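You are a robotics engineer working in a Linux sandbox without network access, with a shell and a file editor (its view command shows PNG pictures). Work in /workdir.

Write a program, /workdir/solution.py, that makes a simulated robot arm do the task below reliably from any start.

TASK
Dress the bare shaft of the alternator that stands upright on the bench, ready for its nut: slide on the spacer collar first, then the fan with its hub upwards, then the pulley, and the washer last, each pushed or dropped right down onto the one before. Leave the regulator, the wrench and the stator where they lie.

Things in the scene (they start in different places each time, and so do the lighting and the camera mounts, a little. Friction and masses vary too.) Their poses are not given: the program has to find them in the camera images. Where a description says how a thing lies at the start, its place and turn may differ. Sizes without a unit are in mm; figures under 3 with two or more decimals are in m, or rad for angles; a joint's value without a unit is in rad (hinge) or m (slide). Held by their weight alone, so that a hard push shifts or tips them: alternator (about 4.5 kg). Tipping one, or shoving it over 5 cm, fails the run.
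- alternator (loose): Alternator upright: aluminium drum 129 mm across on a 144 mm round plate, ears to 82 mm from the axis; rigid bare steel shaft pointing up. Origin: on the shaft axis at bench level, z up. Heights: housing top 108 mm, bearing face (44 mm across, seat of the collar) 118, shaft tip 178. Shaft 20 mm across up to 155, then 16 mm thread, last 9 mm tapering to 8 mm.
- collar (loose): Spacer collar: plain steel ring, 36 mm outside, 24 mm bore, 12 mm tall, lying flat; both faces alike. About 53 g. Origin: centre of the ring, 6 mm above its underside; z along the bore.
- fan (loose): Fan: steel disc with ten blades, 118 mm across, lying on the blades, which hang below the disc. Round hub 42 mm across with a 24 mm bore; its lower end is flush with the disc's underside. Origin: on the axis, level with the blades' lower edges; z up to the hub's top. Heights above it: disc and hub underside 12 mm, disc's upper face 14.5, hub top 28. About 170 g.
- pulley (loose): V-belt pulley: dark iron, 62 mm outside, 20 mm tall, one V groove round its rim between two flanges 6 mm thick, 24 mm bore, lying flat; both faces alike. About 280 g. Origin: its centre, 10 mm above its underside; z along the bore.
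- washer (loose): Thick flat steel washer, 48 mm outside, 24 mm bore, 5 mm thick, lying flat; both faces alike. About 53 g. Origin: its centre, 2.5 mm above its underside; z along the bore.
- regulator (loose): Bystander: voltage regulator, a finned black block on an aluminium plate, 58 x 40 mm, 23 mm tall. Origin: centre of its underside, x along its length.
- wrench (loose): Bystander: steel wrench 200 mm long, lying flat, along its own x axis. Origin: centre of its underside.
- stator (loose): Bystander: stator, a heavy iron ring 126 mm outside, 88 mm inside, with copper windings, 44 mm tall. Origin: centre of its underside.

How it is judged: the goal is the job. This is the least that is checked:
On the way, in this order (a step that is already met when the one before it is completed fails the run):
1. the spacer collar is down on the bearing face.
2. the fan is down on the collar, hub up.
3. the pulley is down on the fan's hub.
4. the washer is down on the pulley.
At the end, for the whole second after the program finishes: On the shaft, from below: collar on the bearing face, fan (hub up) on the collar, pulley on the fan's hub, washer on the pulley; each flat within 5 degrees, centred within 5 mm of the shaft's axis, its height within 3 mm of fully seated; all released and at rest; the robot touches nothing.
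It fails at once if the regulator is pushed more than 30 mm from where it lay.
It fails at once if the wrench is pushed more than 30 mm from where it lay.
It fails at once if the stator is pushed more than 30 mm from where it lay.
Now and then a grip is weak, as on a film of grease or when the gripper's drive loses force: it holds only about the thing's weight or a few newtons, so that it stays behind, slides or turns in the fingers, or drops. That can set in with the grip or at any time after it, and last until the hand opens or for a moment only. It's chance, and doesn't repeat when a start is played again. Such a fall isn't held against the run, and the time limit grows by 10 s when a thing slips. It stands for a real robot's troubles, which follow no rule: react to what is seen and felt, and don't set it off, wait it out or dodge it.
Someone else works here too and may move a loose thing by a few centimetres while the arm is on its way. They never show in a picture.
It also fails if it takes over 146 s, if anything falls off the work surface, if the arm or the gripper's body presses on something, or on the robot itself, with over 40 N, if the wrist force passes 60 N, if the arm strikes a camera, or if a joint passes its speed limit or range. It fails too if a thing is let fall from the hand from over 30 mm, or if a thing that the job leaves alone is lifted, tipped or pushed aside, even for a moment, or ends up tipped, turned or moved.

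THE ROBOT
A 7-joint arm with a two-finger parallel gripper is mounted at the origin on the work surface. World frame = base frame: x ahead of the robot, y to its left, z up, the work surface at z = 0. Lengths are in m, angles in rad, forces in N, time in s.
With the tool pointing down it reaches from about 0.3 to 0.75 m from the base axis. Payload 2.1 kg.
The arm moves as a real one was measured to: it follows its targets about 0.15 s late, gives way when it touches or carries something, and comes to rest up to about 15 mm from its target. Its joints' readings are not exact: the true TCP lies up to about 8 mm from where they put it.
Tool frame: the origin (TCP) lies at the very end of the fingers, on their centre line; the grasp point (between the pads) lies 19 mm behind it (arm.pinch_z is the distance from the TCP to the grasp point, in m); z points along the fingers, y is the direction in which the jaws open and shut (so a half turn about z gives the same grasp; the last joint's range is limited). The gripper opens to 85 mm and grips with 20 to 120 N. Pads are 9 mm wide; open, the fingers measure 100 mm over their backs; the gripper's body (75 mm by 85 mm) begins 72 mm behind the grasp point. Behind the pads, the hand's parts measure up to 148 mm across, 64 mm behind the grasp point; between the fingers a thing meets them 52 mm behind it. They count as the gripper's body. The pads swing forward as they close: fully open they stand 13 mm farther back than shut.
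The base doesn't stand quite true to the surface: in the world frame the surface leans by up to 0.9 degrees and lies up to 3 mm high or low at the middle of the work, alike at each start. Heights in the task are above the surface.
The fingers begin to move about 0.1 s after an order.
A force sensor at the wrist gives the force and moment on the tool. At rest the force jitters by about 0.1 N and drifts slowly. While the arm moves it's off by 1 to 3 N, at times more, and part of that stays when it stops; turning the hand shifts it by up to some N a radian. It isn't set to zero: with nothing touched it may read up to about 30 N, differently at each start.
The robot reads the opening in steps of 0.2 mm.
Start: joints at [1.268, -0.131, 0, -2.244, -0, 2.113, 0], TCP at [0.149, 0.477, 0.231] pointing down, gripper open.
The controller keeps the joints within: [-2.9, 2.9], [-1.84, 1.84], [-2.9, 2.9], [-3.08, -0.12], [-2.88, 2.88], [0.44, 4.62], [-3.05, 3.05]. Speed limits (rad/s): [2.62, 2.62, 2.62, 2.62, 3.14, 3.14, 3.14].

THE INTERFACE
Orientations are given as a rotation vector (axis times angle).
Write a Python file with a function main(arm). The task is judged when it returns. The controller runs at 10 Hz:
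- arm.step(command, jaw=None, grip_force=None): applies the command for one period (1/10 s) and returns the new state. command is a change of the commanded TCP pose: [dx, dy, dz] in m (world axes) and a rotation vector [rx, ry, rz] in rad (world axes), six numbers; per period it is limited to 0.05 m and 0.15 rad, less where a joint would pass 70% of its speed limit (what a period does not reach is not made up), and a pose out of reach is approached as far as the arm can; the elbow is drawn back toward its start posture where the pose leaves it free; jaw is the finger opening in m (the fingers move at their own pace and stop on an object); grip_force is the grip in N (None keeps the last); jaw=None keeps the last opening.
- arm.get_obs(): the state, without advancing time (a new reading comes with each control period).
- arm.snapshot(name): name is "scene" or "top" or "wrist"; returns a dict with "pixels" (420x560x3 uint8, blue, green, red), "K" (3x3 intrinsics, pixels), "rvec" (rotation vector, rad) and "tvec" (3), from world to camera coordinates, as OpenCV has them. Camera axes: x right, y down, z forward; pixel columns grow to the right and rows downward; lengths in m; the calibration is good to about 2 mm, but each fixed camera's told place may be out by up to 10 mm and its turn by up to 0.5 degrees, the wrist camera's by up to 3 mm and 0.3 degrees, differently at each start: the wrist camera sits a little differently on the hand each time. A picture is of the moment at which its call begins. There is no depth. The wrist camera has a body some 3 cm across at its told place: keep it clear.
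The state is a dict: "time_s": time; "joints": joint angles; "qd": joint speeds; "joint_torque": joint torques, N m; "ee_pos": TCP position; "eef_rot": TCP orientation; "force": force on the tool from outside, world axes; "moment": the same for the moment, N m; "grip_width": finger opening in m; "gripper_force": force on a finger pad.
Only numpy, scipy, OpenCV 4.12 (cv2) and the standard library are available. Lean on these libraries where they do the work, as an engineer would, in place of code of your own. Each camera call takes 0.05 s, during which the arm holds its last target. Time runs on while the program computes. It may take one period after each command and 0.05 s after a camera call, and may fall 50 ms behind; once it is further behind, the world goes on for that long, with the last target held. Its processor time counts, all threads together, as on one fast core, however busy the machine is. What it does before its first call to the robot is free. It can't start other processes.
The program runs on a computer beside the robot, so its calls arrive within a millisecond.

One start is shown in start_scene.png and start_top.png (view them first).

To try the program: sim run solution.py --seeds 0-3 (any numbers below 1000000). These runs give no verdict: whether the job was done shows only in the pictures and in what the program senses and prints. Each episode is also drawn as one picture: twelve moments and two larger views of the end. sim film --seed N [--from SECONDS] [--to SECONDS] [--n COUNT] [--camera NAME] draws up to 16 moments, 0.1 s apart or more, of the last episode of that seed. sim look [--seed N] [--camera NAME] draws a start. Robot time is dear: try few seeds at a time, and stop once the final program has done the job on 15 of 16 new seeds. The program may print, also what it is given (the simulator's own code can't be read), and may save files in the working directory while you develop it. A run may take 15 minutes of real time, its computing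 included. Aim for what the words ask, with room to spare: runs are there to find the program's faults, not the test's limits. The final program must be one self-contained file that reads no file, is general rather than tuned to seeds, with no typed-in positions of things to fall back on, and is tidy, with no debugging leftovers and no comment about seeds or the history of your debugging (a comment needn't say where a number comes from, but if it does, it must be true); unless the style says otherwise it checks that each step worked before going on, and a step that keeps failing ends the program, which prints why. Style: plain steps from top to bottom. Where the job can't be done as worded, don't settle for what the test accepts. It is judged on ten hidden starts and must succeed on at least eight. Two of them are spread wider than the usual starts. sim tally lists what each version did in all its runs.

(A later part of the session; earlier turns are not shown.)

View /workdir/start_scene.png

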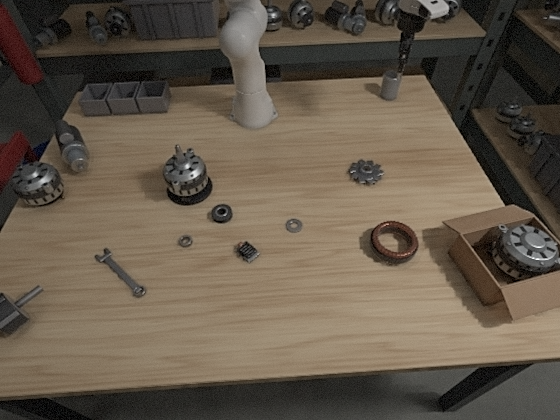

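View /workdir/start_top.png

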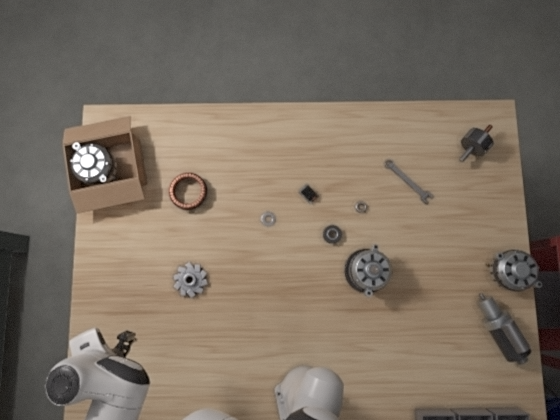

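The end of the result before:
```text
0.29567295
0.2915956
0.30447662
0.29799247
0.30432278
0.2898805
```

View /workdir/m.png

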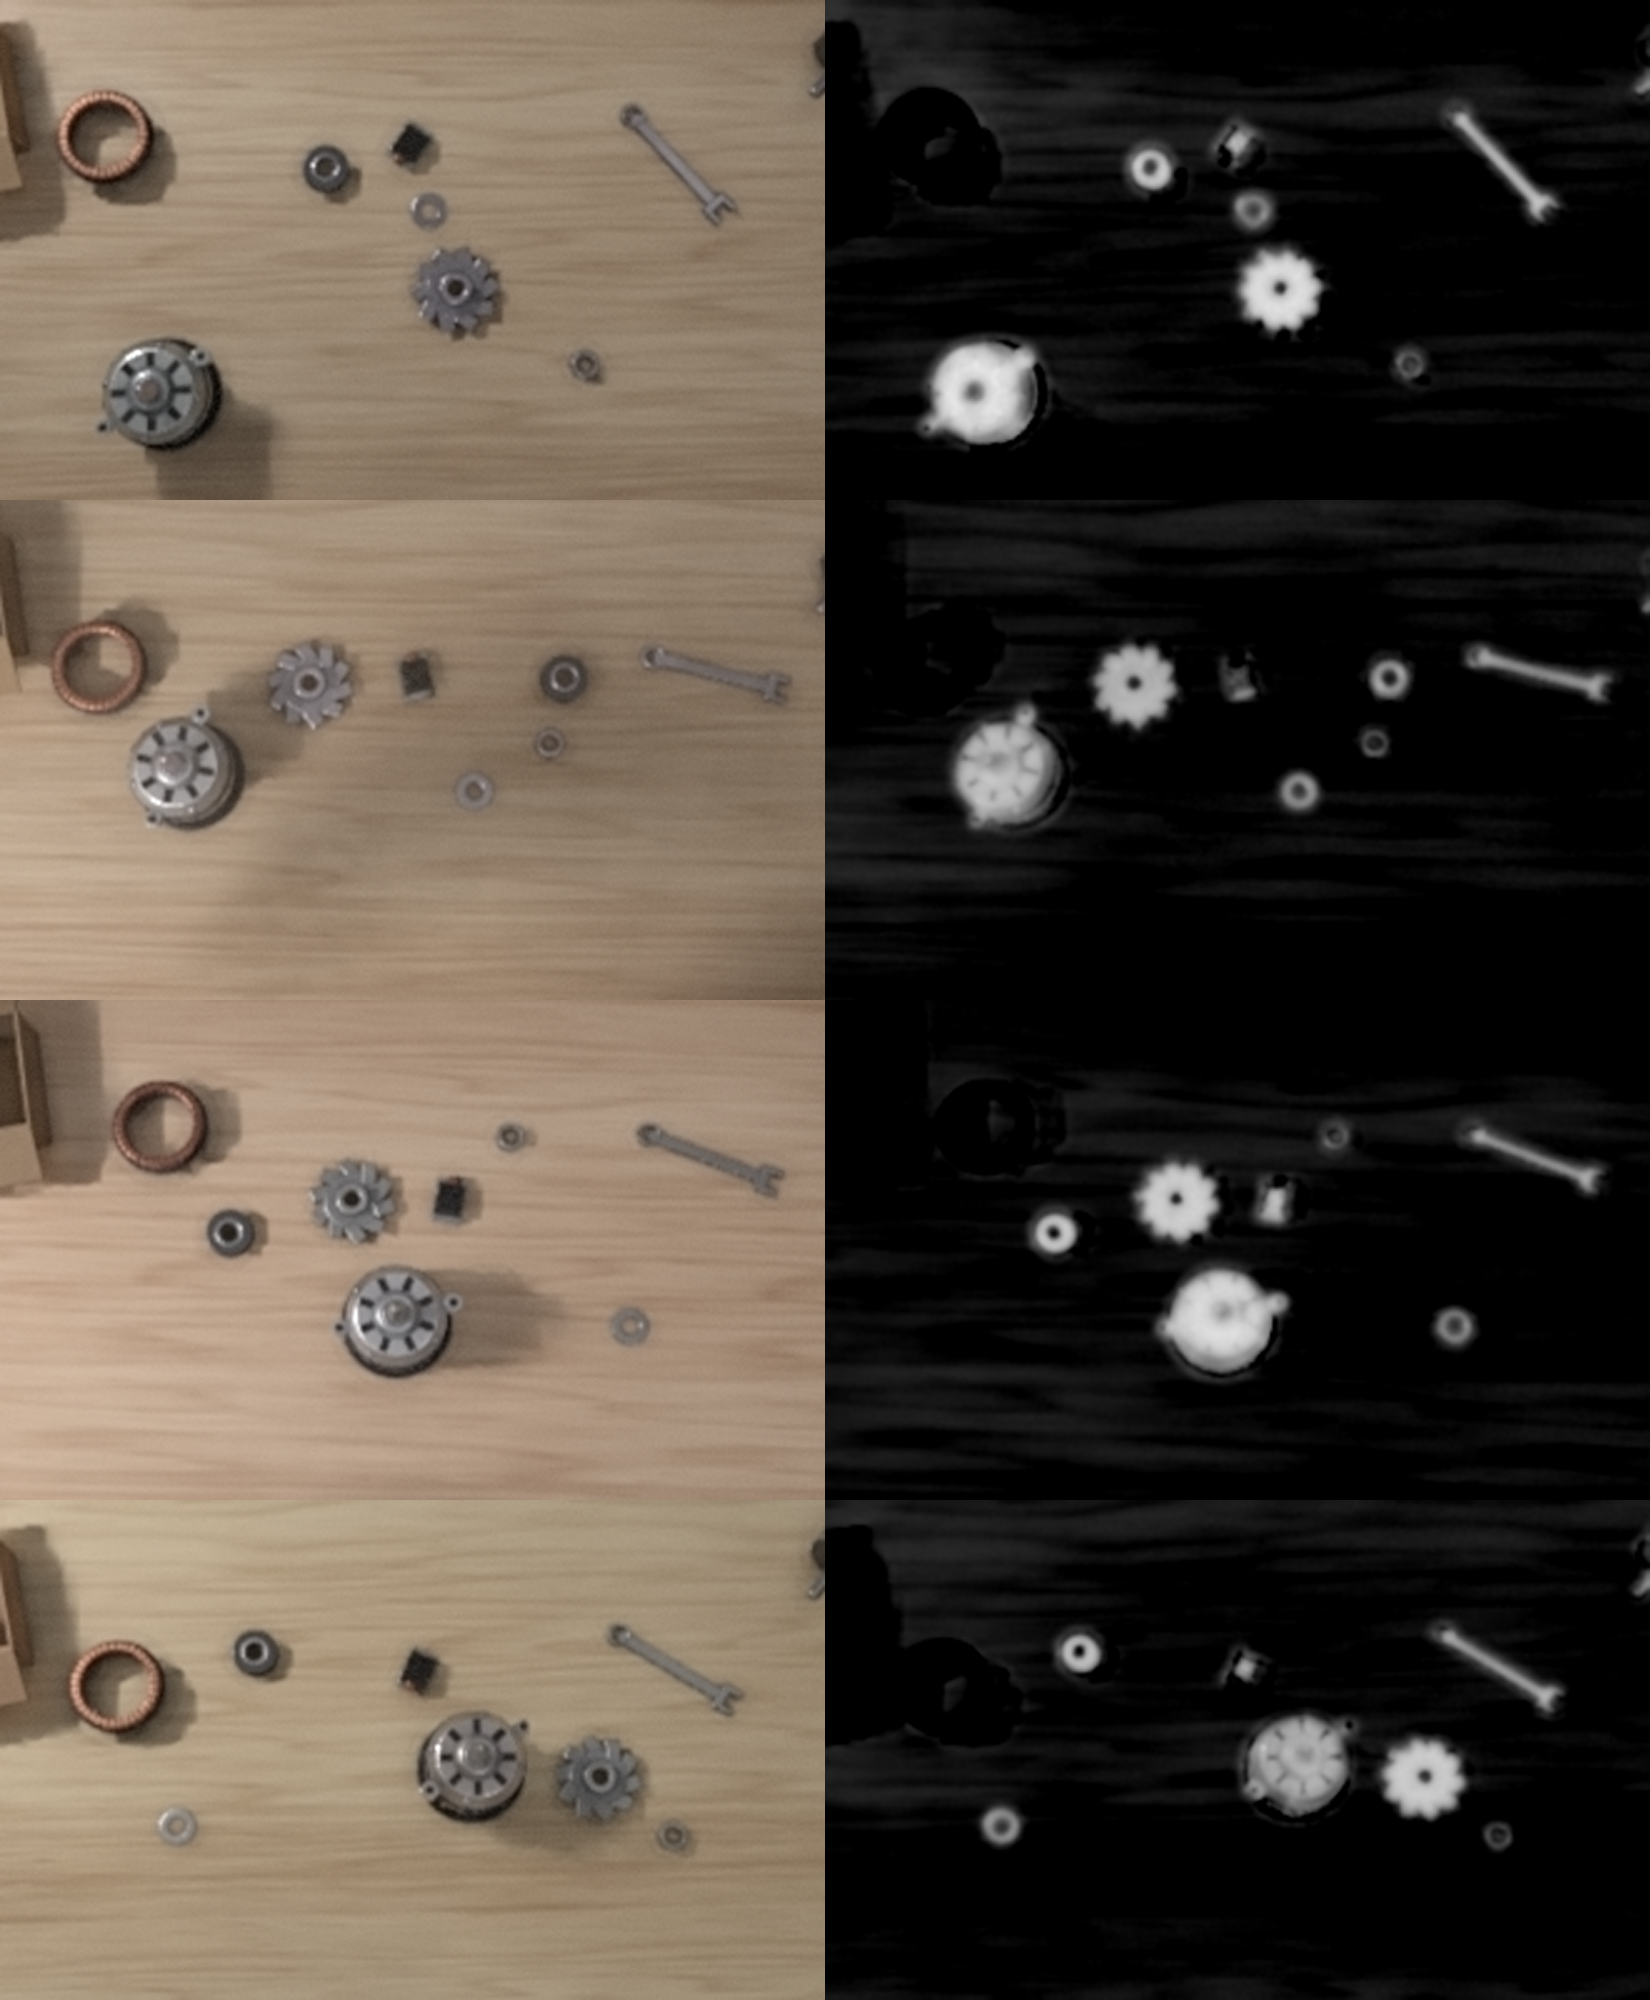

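```bash
cd /workdir; cat > probe1.py <<'E'
import numpy as np, cv2, pickle
from scipy.spatial.transform import Rotation as R
def down(yaw): return R.from_euler('z',yaw)*R.from_euler('x',np.pi)
def main(arm):
    o=arm.get_obs(); S={'p':o['ee_pos'].copy(),'r':R.from_rotvec(o['eef_rot'])}; log=[]; shots=[]
    def step(p,r,**k):
        o=arm.step(np.r_[p-S['p'],(r*S['r'].inv()).as_rotvec()],**k); S['p']=np.array(p);S['r']=r
        log.append(dict(o,cp=S['p'],cr=r.as_rotvec())); return o
    def move(p,yaw,v=.3,hold=8):
        p=np.array(p,float);p0=S['p'];r0=S['r'];dr=(down(yaw)*r0.inv()).as_rotvec()
        n=int(max(np.linalg.norm(p-p0)/v,np.linalg.norm(dr)/.9)*15)+2
        for i in range(1,n+1):
            s=i/n;s=s*s*(3-2*s);step(p0+s*(p-p0),R.from_rotvec(s*dr)*r0)
        for i in range(hold): o=step(p,S['r'])
        print(round(o['time_s'],1),p.round(3),'err',((o['ee_pos']-p)*1e3).round(1),np.degrees((R.from_rotvec(o['eef_rot'])*S['r'].inv()).as_rotvec()).round(2),o['force'].round(1))
    def snap(tag,c='wrist'):
        s=arm.snapshot(c);shots.append((tag,s,arm.get_obs()));return s
    t=snap('top','top')
    def px(u,v,z):
        Rm=R.from_rotvec(t['rvec']).as_matrix();c=-Rm.T@t['tvec'];d=Rm.T@np.linalg.solve(t['K'],[u,v,1]);return c+d*(z-c[2])/d[2]
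    P=dict(fan=px(190,279,.02),washer=px(267,218,.005),pulley=px(332,234,.02),collar=px(361,206,.01),alt=px(372,270,.118))
    print(P)
    for n in ['fan','washer','pulley','collar']:
        x,y,_=P[n]; yaw=0 if n in('fan','washer') else np.pi/2*(1 if n=='pulley' else 1)
        if n=='pulley': yaw=-np.pi/2
        if n=='collar': yaw=0.6-np.pi/2
        move([x,y,.22],yaw);snap(n+'22')
        move([x,y,.10],yaw);snap(n+'10')
        move([x,y,.05],yaw);snap(n+'05')
        move([x,y,.22],yaw,hold=1)
    x,y,_=P['alt']
    for yaw,dx,z in [(0,0,.28),(0,0,.2),(0,.06,.2),(0,-.04,.2),(-1.5,0,.2),(1.2,0,.2)]:
        move([x+dx,y,z],yaw);snap('alt')
    # small steps
    for ax in range(3):
        for sg in (1,-1):
            for i in range(30):
                p=S['p'].copy();p[ax]+=sg*.0005*(1 if ax<2 else 1);step(p,S['r'])
    for j in (.06,.048,.036,0,.085):
        for i in range(10): step(S['p'],S['r'],jaw=j)
        snap('jaw')
    pickle.dump((log,shots),open('p1.pkl','wb'))
E
python3 -c "
import pickle,cv2,numpy as np
d=pickle.load(open('p0.pkl','rb'));print(np.abs(d['top']['pixels'].astype(int)-cv2.imread('start_top.png')).mean())"
```

```text
19.702244897959183
```

```bash
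cd /workdir; mkdir -p tops; for i in $(seq 2 14); do cp pics/look_$i.png tops/s$((i-1)).png; done; for s in $(seq 14 47); do f=$(sim look --seed $s --camera top | awk '{print $2}'); mv $f tops/s$s.png; done
cat > topdet.py <<'E'
import cv2,numpy as np,pickle,glob
from scipy.spatial.transform import Rotation as R
class View:
    def __init__(s,shot):
        s.img=shot['pixels'];s.K=np.array(shot['K']);s.R=R.from_rotvec(np.ravel(shot['rvec'])).as_matrix();s.c=-s.R.T@np.ravel(shot['tvec'])
    def project(s,P):
        q=(P-s.c)@(s.K@s.R).T;return q[...,:2]/q[...,2:]
def greyness(img):
    f=img.astype(np.float32)
    chroma=cv2.GaussianBlur(f[...,2]-f[...,0],(0,0),.6); lum=cv2.GaussianBlur(f.mean(2),(0,0),1.5)+3
    c=chroma/lum
    wood=np.median(c[120:320,130:460])
    return np.clip(1-c/wood,0,1)
CELL=.003
X,Y=np.meshgrid(np.arange(.1,.9,CELL),np.arange(-.65,.65,CELL),indexing='ij')
def plan(v,img,z):
    uv=v.project(np.dstack([X,Y,np.full_like(X,z)])).astype(np.float32)
    return cv2.remap(img,uv,None,cv2.INTER_LINEAR)
def ring(ri,ro,m):
    n=int((ro+m)/CELL)+1;a=np.arange(-n,n+1)*CELL;r=np.hypot(*np.meshgrid(a,a))
    t=np.clip((ro-r)/CELL+.5,0,1)*(np.clip((r-ri)/CELL+.5,0,1) if ri else 1)
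    return cv2.GaussianBlur(t.astype(np.float32),(0,0),1.2),(r<ro+m).astype(np.float32)
T=dict(alt=(0,.064,.1),fan=(.012,.055,.015),pulley=(.012,.028,.02),washer=(.012,.024,.005),collar=(.012,.018,.01))
def scores(v):
    g=greyness(v.img);out={}
    for n,(ri,ro,z) in T.items():
        t,m=ring(ri,ro,.014);h=len(t)//2
        G=cv2.copyMakeBorder(plan(v,g,z),h,h,h,h,cv2.BORDER_REPLICATE)
        out[n]=1-cv2.matchTemplate(G,t,cv2.TM_SQDIFF,mask=m)/(t*t*m).sum()
    return out
if __name__=='__main__':
    d=pickle.load(open('p0.pkl','rb'))['top']
    for f in ['0']+[f'tops/s{i}.png' for i in range(1,48)]:
        s=dict(d)
        if f!='0': s['pixels']=cv2.imread(f)
        v=View(s);sc=scores(v);print(f)
        ok=(np.hypot(X,Y)>.27)&(np.hypot(X,Y)<.8)&(abs(Y)<.55)&(X>.2)
        for n in T:
            a=np.where(ok,sc[n],-9);L=[]
            for k in range(3):
                i=np.unravel_index(a.argmax(),a.shape);L.append('(%.2f %.2f) %.2f'%(X[i],Y[i],a[i]));a[np.hypot(X-X[i],Y-Y[i])<.04]=-9
            print('  ',n.ljust(7),L)
E
python3 topdet.py | head -90; python3 -c "
import cv2,numpy as np
I=[cv2.imread(f'tops/s{i}.png')[110:340,90:500] for i in range(14,46)]
cv2.imwrite('m.png',np.vstack([np.hstack(I[k*4:k*4+4]) for k in range(8)]))"
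```

View /workdir/m.png

```text
0
   alt     ['(0.64 0.19) 0.90', '(0.54 0.06) 0.71', '(0.68 0.21) 0.68']
   fan     ['(0.55 0.06) 0.94', '(0.68 0.20) 0.84', '(0.64 0.19) 0.73']
   pulley  ['(0.47 -0.18) 0.93', '(0.52 0.33) 0.79', '(0.66 -0.02) 0.59']
   washer  ['(0.53 0.34) 0.88', '(0.47 -0.19) 0.77', '(0.66 -0.03) 0.64']
   collar  ['(0.60 -0.15) 0.80', '(0.30 0.53) 0.41', '(0.24 0.46) 0.40']
tops/s1.png
   alt     ['(0.54 0.02) 0.91', '(0.48 0.29) 0.70', '(0.58 0.01) 0.61']
   fan     ['(0.49 0.31) 0.94', '(0.57 0.02) 0.87', '(0.53 0.03) 0.69']
   pulley  ['(0.51 -0.33) 0.91', '(0.62 0.22) 0.79', '(0.72 0.07) 0.52']
   washer  ['(0.63 0.22) 0.87', '(0.52 -0.34) 0.79', '(0.72 0.07) 0.59']
   collar  ['(0.58 -0.10) 0.82', '(0.67 0.28) 0.38', '(0.74 0.22) 0.37']
tops/s2.png
   alt     ['(0.37 -0.32) 0.90', '(0.38 -0.36) 0.65', '(0.53 -0.22) 0.64']
   fan     ['(0.55 -0.24) 0.89', '(0.38 -0.36) 0.83', '(0.38 -0.32) 0.72']
   pulley  ['(0.53 0.28) 0.88', '(0.53 -0.04) 0.67', '(0.64 0.02) 0.45']
   washer  ['(0.53 -0.04) 0.82', '(0.53 0.28) 0.73', '(0.64 0.01) 0.54']
   collar  ['(0.69 0.12) 0.75', '(0.53 -0.04) 0.62', '(0.48 0.55) 0.44']
tops/s3.png
   alt     ['(0.63 -0.20) 0.91', '(0.47 0.18) 0.67', '(0.60 -0.18) 0.64']
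   fan     ['(0.48 0.19) 0.92', '(0.66 -0.23) 0.80', '(0.63 -0.20) 0.73']
   pulley  ['(0.60 0.14) 0.92', '(0.47 -0.35) 0.67', '(0.64 -0.01) 0.58']
   washer  ['(0.48 -0.36) 0.85', '(0.60 0.14) 0.76', '(0.64 -0.02) 0.64']
   collar  ['(0.53 -0.06) 0.81', '(0.47 -0.35) 0.61', '(0.21 0.55) 0.56']
tops/s4.png
   alt     ['(0.42 -0.28) 0.90', '(0.64 -0.08) 0.71', '(0.41 -0.32) 0.62']
   fan     ['(0.66 -0.09) 0.93', '(0.43 -0.32) 0.84', '(0.42 -0.28) 0.75']
   pulley  ['(0.45 -0.05) 0.91', '(0.58 0.37) 0.75', '(0.56 0.01) 0.55']
   washer  ['(0.58 0.37) 0.88', '(0.45 -0.05) 0.82', '(0.56 0.00) 0.64']
   collar  ['(0.60 0.07) 0.80', '(0.73 0.18) 0.39', '(0.66 0.01) 0.38']
tops/s5.png
   alt     ['(0.35 0.31) 0.92', '(0.47 -0.04) 0.69', '(0.36 0.35) 0.57']
   fan     ['(0.48 -0.05) 0.93', '(0.36 0.34) 0.84', '(0.36 0.30) 0.59']
   pulley  ['(0.64 0.12) 0.90', '(0.58 -0.02) 0.75', '(0.69 0.01) 0.56']
   washer  ['(0.59 -0.02) 0.86', '(0.64 0.12) 0.65', '(0.69 0.00) 0.59']
   collar  ['(0.39 -0.21) 0.82', '(0.73 0.33) 0.49', '(0.75 0.20) 0.47']
tops/s6.png
   alt     ['(0.50 0.29) 0.90', '(0.60 0.13) 0.66', '(0.46 0.30) 0.61']
   fan     ['(0.62 0.14) 0.91', '(0.51 0.31) 0.84', '(0.47 0.30) 0.67']
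   pulley  ['(0.63 -0.20) 0.85', '(0.48 -0.07) 0.75', '(0.62 -0.45) 0.47']
   washer  ['(0.63 -0.20) 0.90', '(0.48 -0.08) 0.88', '(0.62 0.00) 0.56']
   collar  ['(0.54 -0.18) 0.77', '(0.62 0.00) 0.68', '(0.38 0.46) 0.43']
tops/s7.png
   alt     ['(0.43 0.03) 0.94', '(0.59 0.08) 0.70', '(0.46 0.00) 0.57']
   fan     ['(0.60 0.08) 0.92', '(0.45 0.03) 0.81', '(0.42 0.05) 0.63']
   pulley  ['(0.56 0.24) 0.92', '(0.43 -0.27) 0.68', '(0.59 -0.04) 0.60']
   washer  ['(0.43 -0.27) 0.84', '(0.56 0.24) 0.74', '(0.60 -0.04) 0.62']
   collar  ['(0.69 -0.13) 0.75', '(0.43 -0.27) 0.63', '(0.33 0.39) 0.40']
tops/s8.png
   alt     ['(0.39 0.27) 0.94', '(0.51 0.16) 0.74', '(0.38 0.31) 0.64']
   fan     ['(0.53 0.17) 0.95', '(0.40 0.30) 0.77', '(0.41 0.26) 0.71']
   pulley  ['(0.60 -0.15) 0.90', '(0.50 -0.33) 0.76', '(0.58 -0.02) 0.53']
   washer  ['(0.50 -0.33) 0.89', '(0.60 -0.15) 0.70', '(0.43 0.04) 0.62']
   collar  ['(0.43 0.04) 0.82', '(0.35 0.53) 0.44', '(0.34 0.47) 0.44']
tops/s9.png
   alt     ['(0.50 -0.06) 0.84', '(0.49 -0.22) 0.67', '(0.51 -0.10) 0.56']
   fan     ['(0.50 -0.24) 0.91', '(0.52 -0.08) 0.86', '(0.51 -0.04) 0.62']
   pulley  ['(0.66 0.21) 0.89', '(0.44 0.31) 0.74', '(0.61 -0.39) 0.46']
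   washer  ['(0.44 0.31) 0.88', '(0.67 0.21) 0.82', '(0.65 -0.00) 0.48']
   collar  ['(0.42 -0.33) 0.69', '(0.21 0.51) 0.44', '(0.65 -0.00) 0.44']
tops/s10.png
   alt     ['(0.63 -0.06) 0.92', '(0.48 0.03) 0.69', '(0.20 -0.55) 0.61']
   fan     ['(0.48 0.02) 0.92', '(0.66 -0.08) 0.83', '(0.62 -0.06) 0.65']
   pulley  ['(0.39 0.36) 0.89', '(0.53 -0.21) 0.76', '(0.75 -0.02) 0.51']
   washer  ['(0.39 0.36) 0.90', '(0.53 -0.21) 0.86', '(0.76 -0.01) 0.60']
   collar  ['(0.66 0.15) 0.77', '(0.24 0.53) 0.53', '(0.54 0.55) 0.44']
tops/s11.png
   alt     ['(0.41 -0.21) 0.92', '(0.40 0.20) 0.72', '(0.40 -0.25) 0.59']
   fan     ['(0.41 0.21) 0.93', '(0.42 -0.24) 0.83', '(0.40 -0.21) 0.73']
   pulley  ['(0.53 0.20) 0.90', '(0.53 -0.13) 0.72', '(0.58 0.00) 0.49']
   washer  ['(0.54 -0.13) 0.86', '(0.54 0.20) 0.79', '(0.59 0.00) 0.55']
   collar  ['(0.55 -0.24) 0.83', '(0.53 -0.13) 0.48', '(0.52 0.54) 0.44']
tops/s12.png
   alt     ['(0.54 0.03) 0.93', '(0.70 -0.02) 0.71', '(0.52 -0.01) 0.58']
   fan     ['(0.72 -0.03) 0.93', '(0.56 0.03) 0.85', '(0.52 0.02) 0.67']
   pulley  ['(0.38 -0.35) 0.94', '(0.46 0.32) 0.79', '(0.48 0.14) 0.60']
   washer  ['(0.46 0.32) 0.90', '(0.38 -0.36) 0.85', '(0.48 0.14) 0.65']
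   collar  ['(0.67 0.16) 0.81', '(0.74 0.31) 0.41', '(0.21 0.52) 0.40']
tops/s13.png
   alt     ['(0.40 0.24) 0.92', '(0.60 0.23) 0.76', '(0.41 0.28) 0.59']
   fan     ['(0.62 0.24) 0.94', '(0.40 0.27) 0.86', '(0.39 0.23) 0.62']
   pulley  ['(0.59 -0.12) 0.88', '(0.60 0.10) 0.78', '(0.60 -0.41) 0.48']
   washer  ['(0.59 -0.12) 0.90', '(0.60 0.10) 0.88', '(0.49 -0.25) 0.60']
   collar  ['(0.49 -0.25) 0.80', '(0.65 0.01) 0.67', '(0.69 0.40) 0.53']
tops/s14.png
   alt     ['(0.71 -0.11) 0.93', '(0.52 0.04) 0.73', '(0.75 -0.12) 0.63']
   fan     ['(0.54 0.04) 0.95', '(0.75 -0.12) 0.78', '(0.72 -0.10) 0.72']
   pulley  ['(0.59 0.26) 0.89', '(0.58 -0.19) 0.78', '(0.53 0.33) 0.56']
   washer  ['(0.58 -0.19) 0.88', '(0.53 0.33) 0.70', '(0.59 0.26) 0.64']
   collar  ['(0.53 0.33) 0.69', '(0.65 0.43) 0.50', '(0.55 0.54) 0.48']
Traceback (most recent call last):
  File "/workdir/topdet.py", line 42, in <module>
    print('  ',n.ljust(7),L)
    ~~~~~^^^^^^^^^^^^^^^^^^^
BrokenPipeError: [Errno 32] Broken pipe
```

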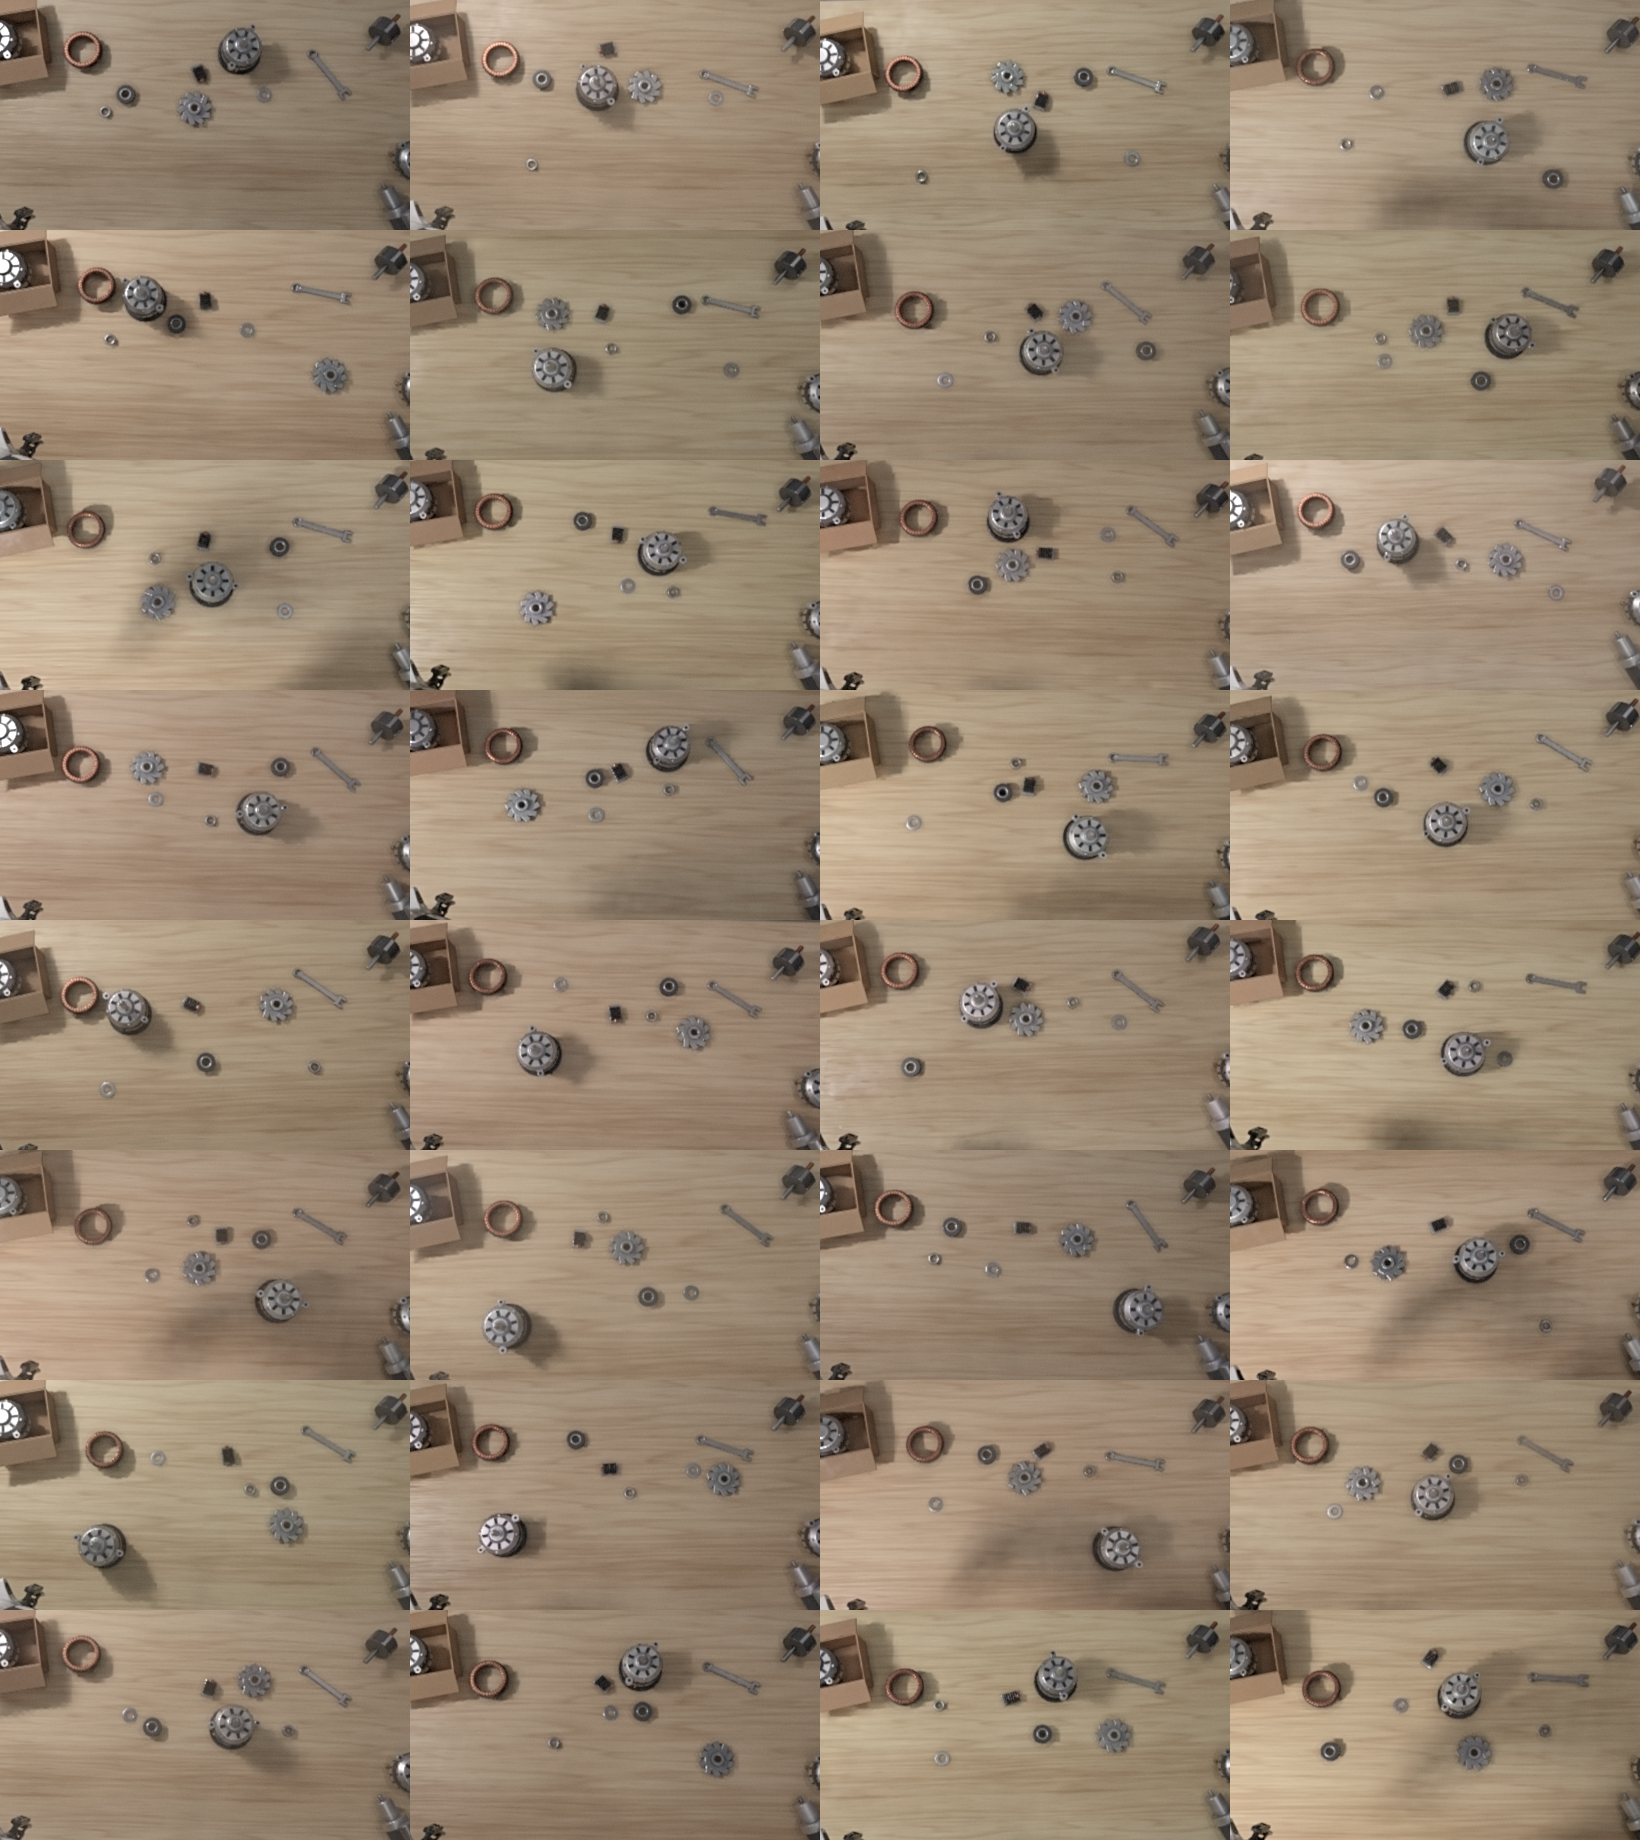

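```bash
cd /workdir; python3 - <<'E'
s=open('probe1.py').read()
a=s.index("    P=dict(fan");b=s.index("    print(P)")
s=s[:a]+"    P=dict(fan=(.55,.06,0),washer=(.53,.335,0),pulley=(.47,-.18,0),collar=(.60,-.15,0),alt=(.64,.19,0))\n"+s[b:]
s=s.replace("['fan','washer','pulley','collar']","['washer','fan','pulley','collar']")
s=s.replace("""        if n=='pulley': yaw=-np.pi/2
        if n=='collar': yaw=0.6-np.pi/2
""","""        yaw=dict(washer=-.6,fan=.8,pulley=0,collar=0)[n]
""").replace(".22]",".24]")
open('probe1.py','w').write(s)
E
time sim run probe1.py --seeds 0; cat > show.py <<'E'
import pickle,cv2,numpy as np,sys
log,shots=pickle.load(open('p1.pkl','rb'))
I=[s['pixels'] for t,s,o in shots[1:]]
I+= [0*I[0]]*(24-len(I))
cv2.imwrite('m.png',np.vstack([np.hstack(I[k*3:k*3+3]) for k in range(4)]))
cv2.imwrite('m2.png',np.vstack([np.hstack(I[k*3:k*3+3]) for k in range(4,8)]))
E
python3 show.py
```

View /workdir/m.png

View /workdir/m2.png

```text
seed 0: ran (68.35 s, 0.05 s of it while the program computed)
  peaks (forces smoothed over 0.04 s; joint_speed as a share of its limit): {'wrist_N': 1.7, 'joint_speed': 0.39}
  printed:
    {'fan': (0.55, 0.06, 0), 'washer': (0.53, 0.335, 0), 'pulley': (0.47, -0.18, 0), 'collar': (0.6, -0.15, 0), 'alt': (0.64, 0.19, 0)}
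    4.2 [0.53  0.335 0.24 ] err [ 0.6 -1.4 -1.1] [ 0.04 -1.09  0.83] [  8.   14.1 -25.2]
    5.8 [0.53  0.335 0.1  ] err [-2.3 -4.  -3.5] [-1.24  0.68  0.81] [  8.2  13.9 -25.2]
    7.0 [0.53  0.335 0.05 ] err [-2.3 -2.6 -2.4] [-0.77  0.54  0.67] [  8.2  13.8 -25.1]
    8.3 [0.53  0.335 0.24 ] err [ 1.7  4.6 -1.9] [ 1.19 -0.57  0.51] [  8.4  13.8 -24.1]
    11.6 [0.55 0.06 0.24] err [-0.5  3.4 -2.5] [ 0.41  1.5  -1.1 ] [  7.8  14.9 -25.3]
    13.2 [0.55 0.06 0.1 ] err [-3.3  0.3 -3.2] [-0.32  1.03 -0.85] [  8.1  14.9 -24.9]
    14.5 [0.55 0.06 0.05] err [-2.7  0.2 -2.1] [-0.36  0.65 -0.82] [  7.9  15.  -25. ]
    15.8 [0.55 0.06 0.24] err [ 4.6  4.7 -1.8] [ 0.93 -1.25 -0.74] [  8.4  14.7 -24.2]
    18.1 [ 0.47 -0.18  0.24] err [ 4.   1.9 -2.6] [0.71 0.21 0.57] [  8.3  14.4 -25.1]
    19.7 [ 0.47 -0.18  0.1 ] err [-4.   0.2 -3.2] [-0.33  1.3   0.39] [  8.4  14.5 -25.4]
    20.9 [ 0.47 -0.18  0.05] err [-3.4  0.2 -1.9] [-0.44  0.95  0.17] [  8.3  14.5 -25. ]
    22.2 [ 0.47 -0.18  0.24] err [ 5.7  1.1 -2. ] [-0.07 -1.41  0.12] [  8.2  14.6 -24.2]
    23.8 [ 0.6  -0.15  0.24] err [ 2.   1.6 -1.7] [ 0.09 -1.12  0.72] [  8.3  14.4 -25. ]
    25.4 [ 0.6  -0.15  0.1 ] err [-2.9  3.  -3. ] [0.84 0.85 0.56] [  8.3  14.4 -25.1]
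    26.7 [ 0.6  -0.15  0.05] err [-2.1  2.8 -2.1] [0.76 0.48 0.51] [  8.2  14.4 -25.2]
    27.9 [ 0.6  -0.15  0.24] err [ 4.6  0.2 -1.7] [-0.04 -1.35  0.66] [  8.2  14.  -23.8]
    30.6 [0.64 0.19 0.28] err [-0.4  1.4 -1.1] [ 0.77 -0.83  0.48] [  8.4  14.5 -25. ]
    32.1 [0.64 0.19 0.2 ] err [-2.5 -1.3 -3.9] [-0.39  1.04  0.38] [  8.3  14.4 -25.1]
    33.4 [0.7  0.19 0.2 ] err [ 0.8 -1.2 -0.6] [-0.14 -0.97 -0.74] [  8.6  14.4 -25. ]
    34.8 [0.6  0.19 0.2 ] err [-0.6 -3.  -1.9] [-1.06  0.97  0.84] [  8.2  14.5 -25. ]
    38.2 [0.64 0.19 0.2 ] err [-0.7 -2.5 -0.5] [-0.36 -0.94  0.82] [  7.5  13.4 -25.1]
    43.7 [0.64 0.19 0.2 ] err [-0.9  0.3 -0.3] [ 0.36 -0.8  -0.85] [  7.5  15.2 -25. ]
seed 0 drawn, picture: /workdir/pics/film_2_0.png
1 run

real	1m34.266s
user	0m0.055s
sys	0m0.008s
```

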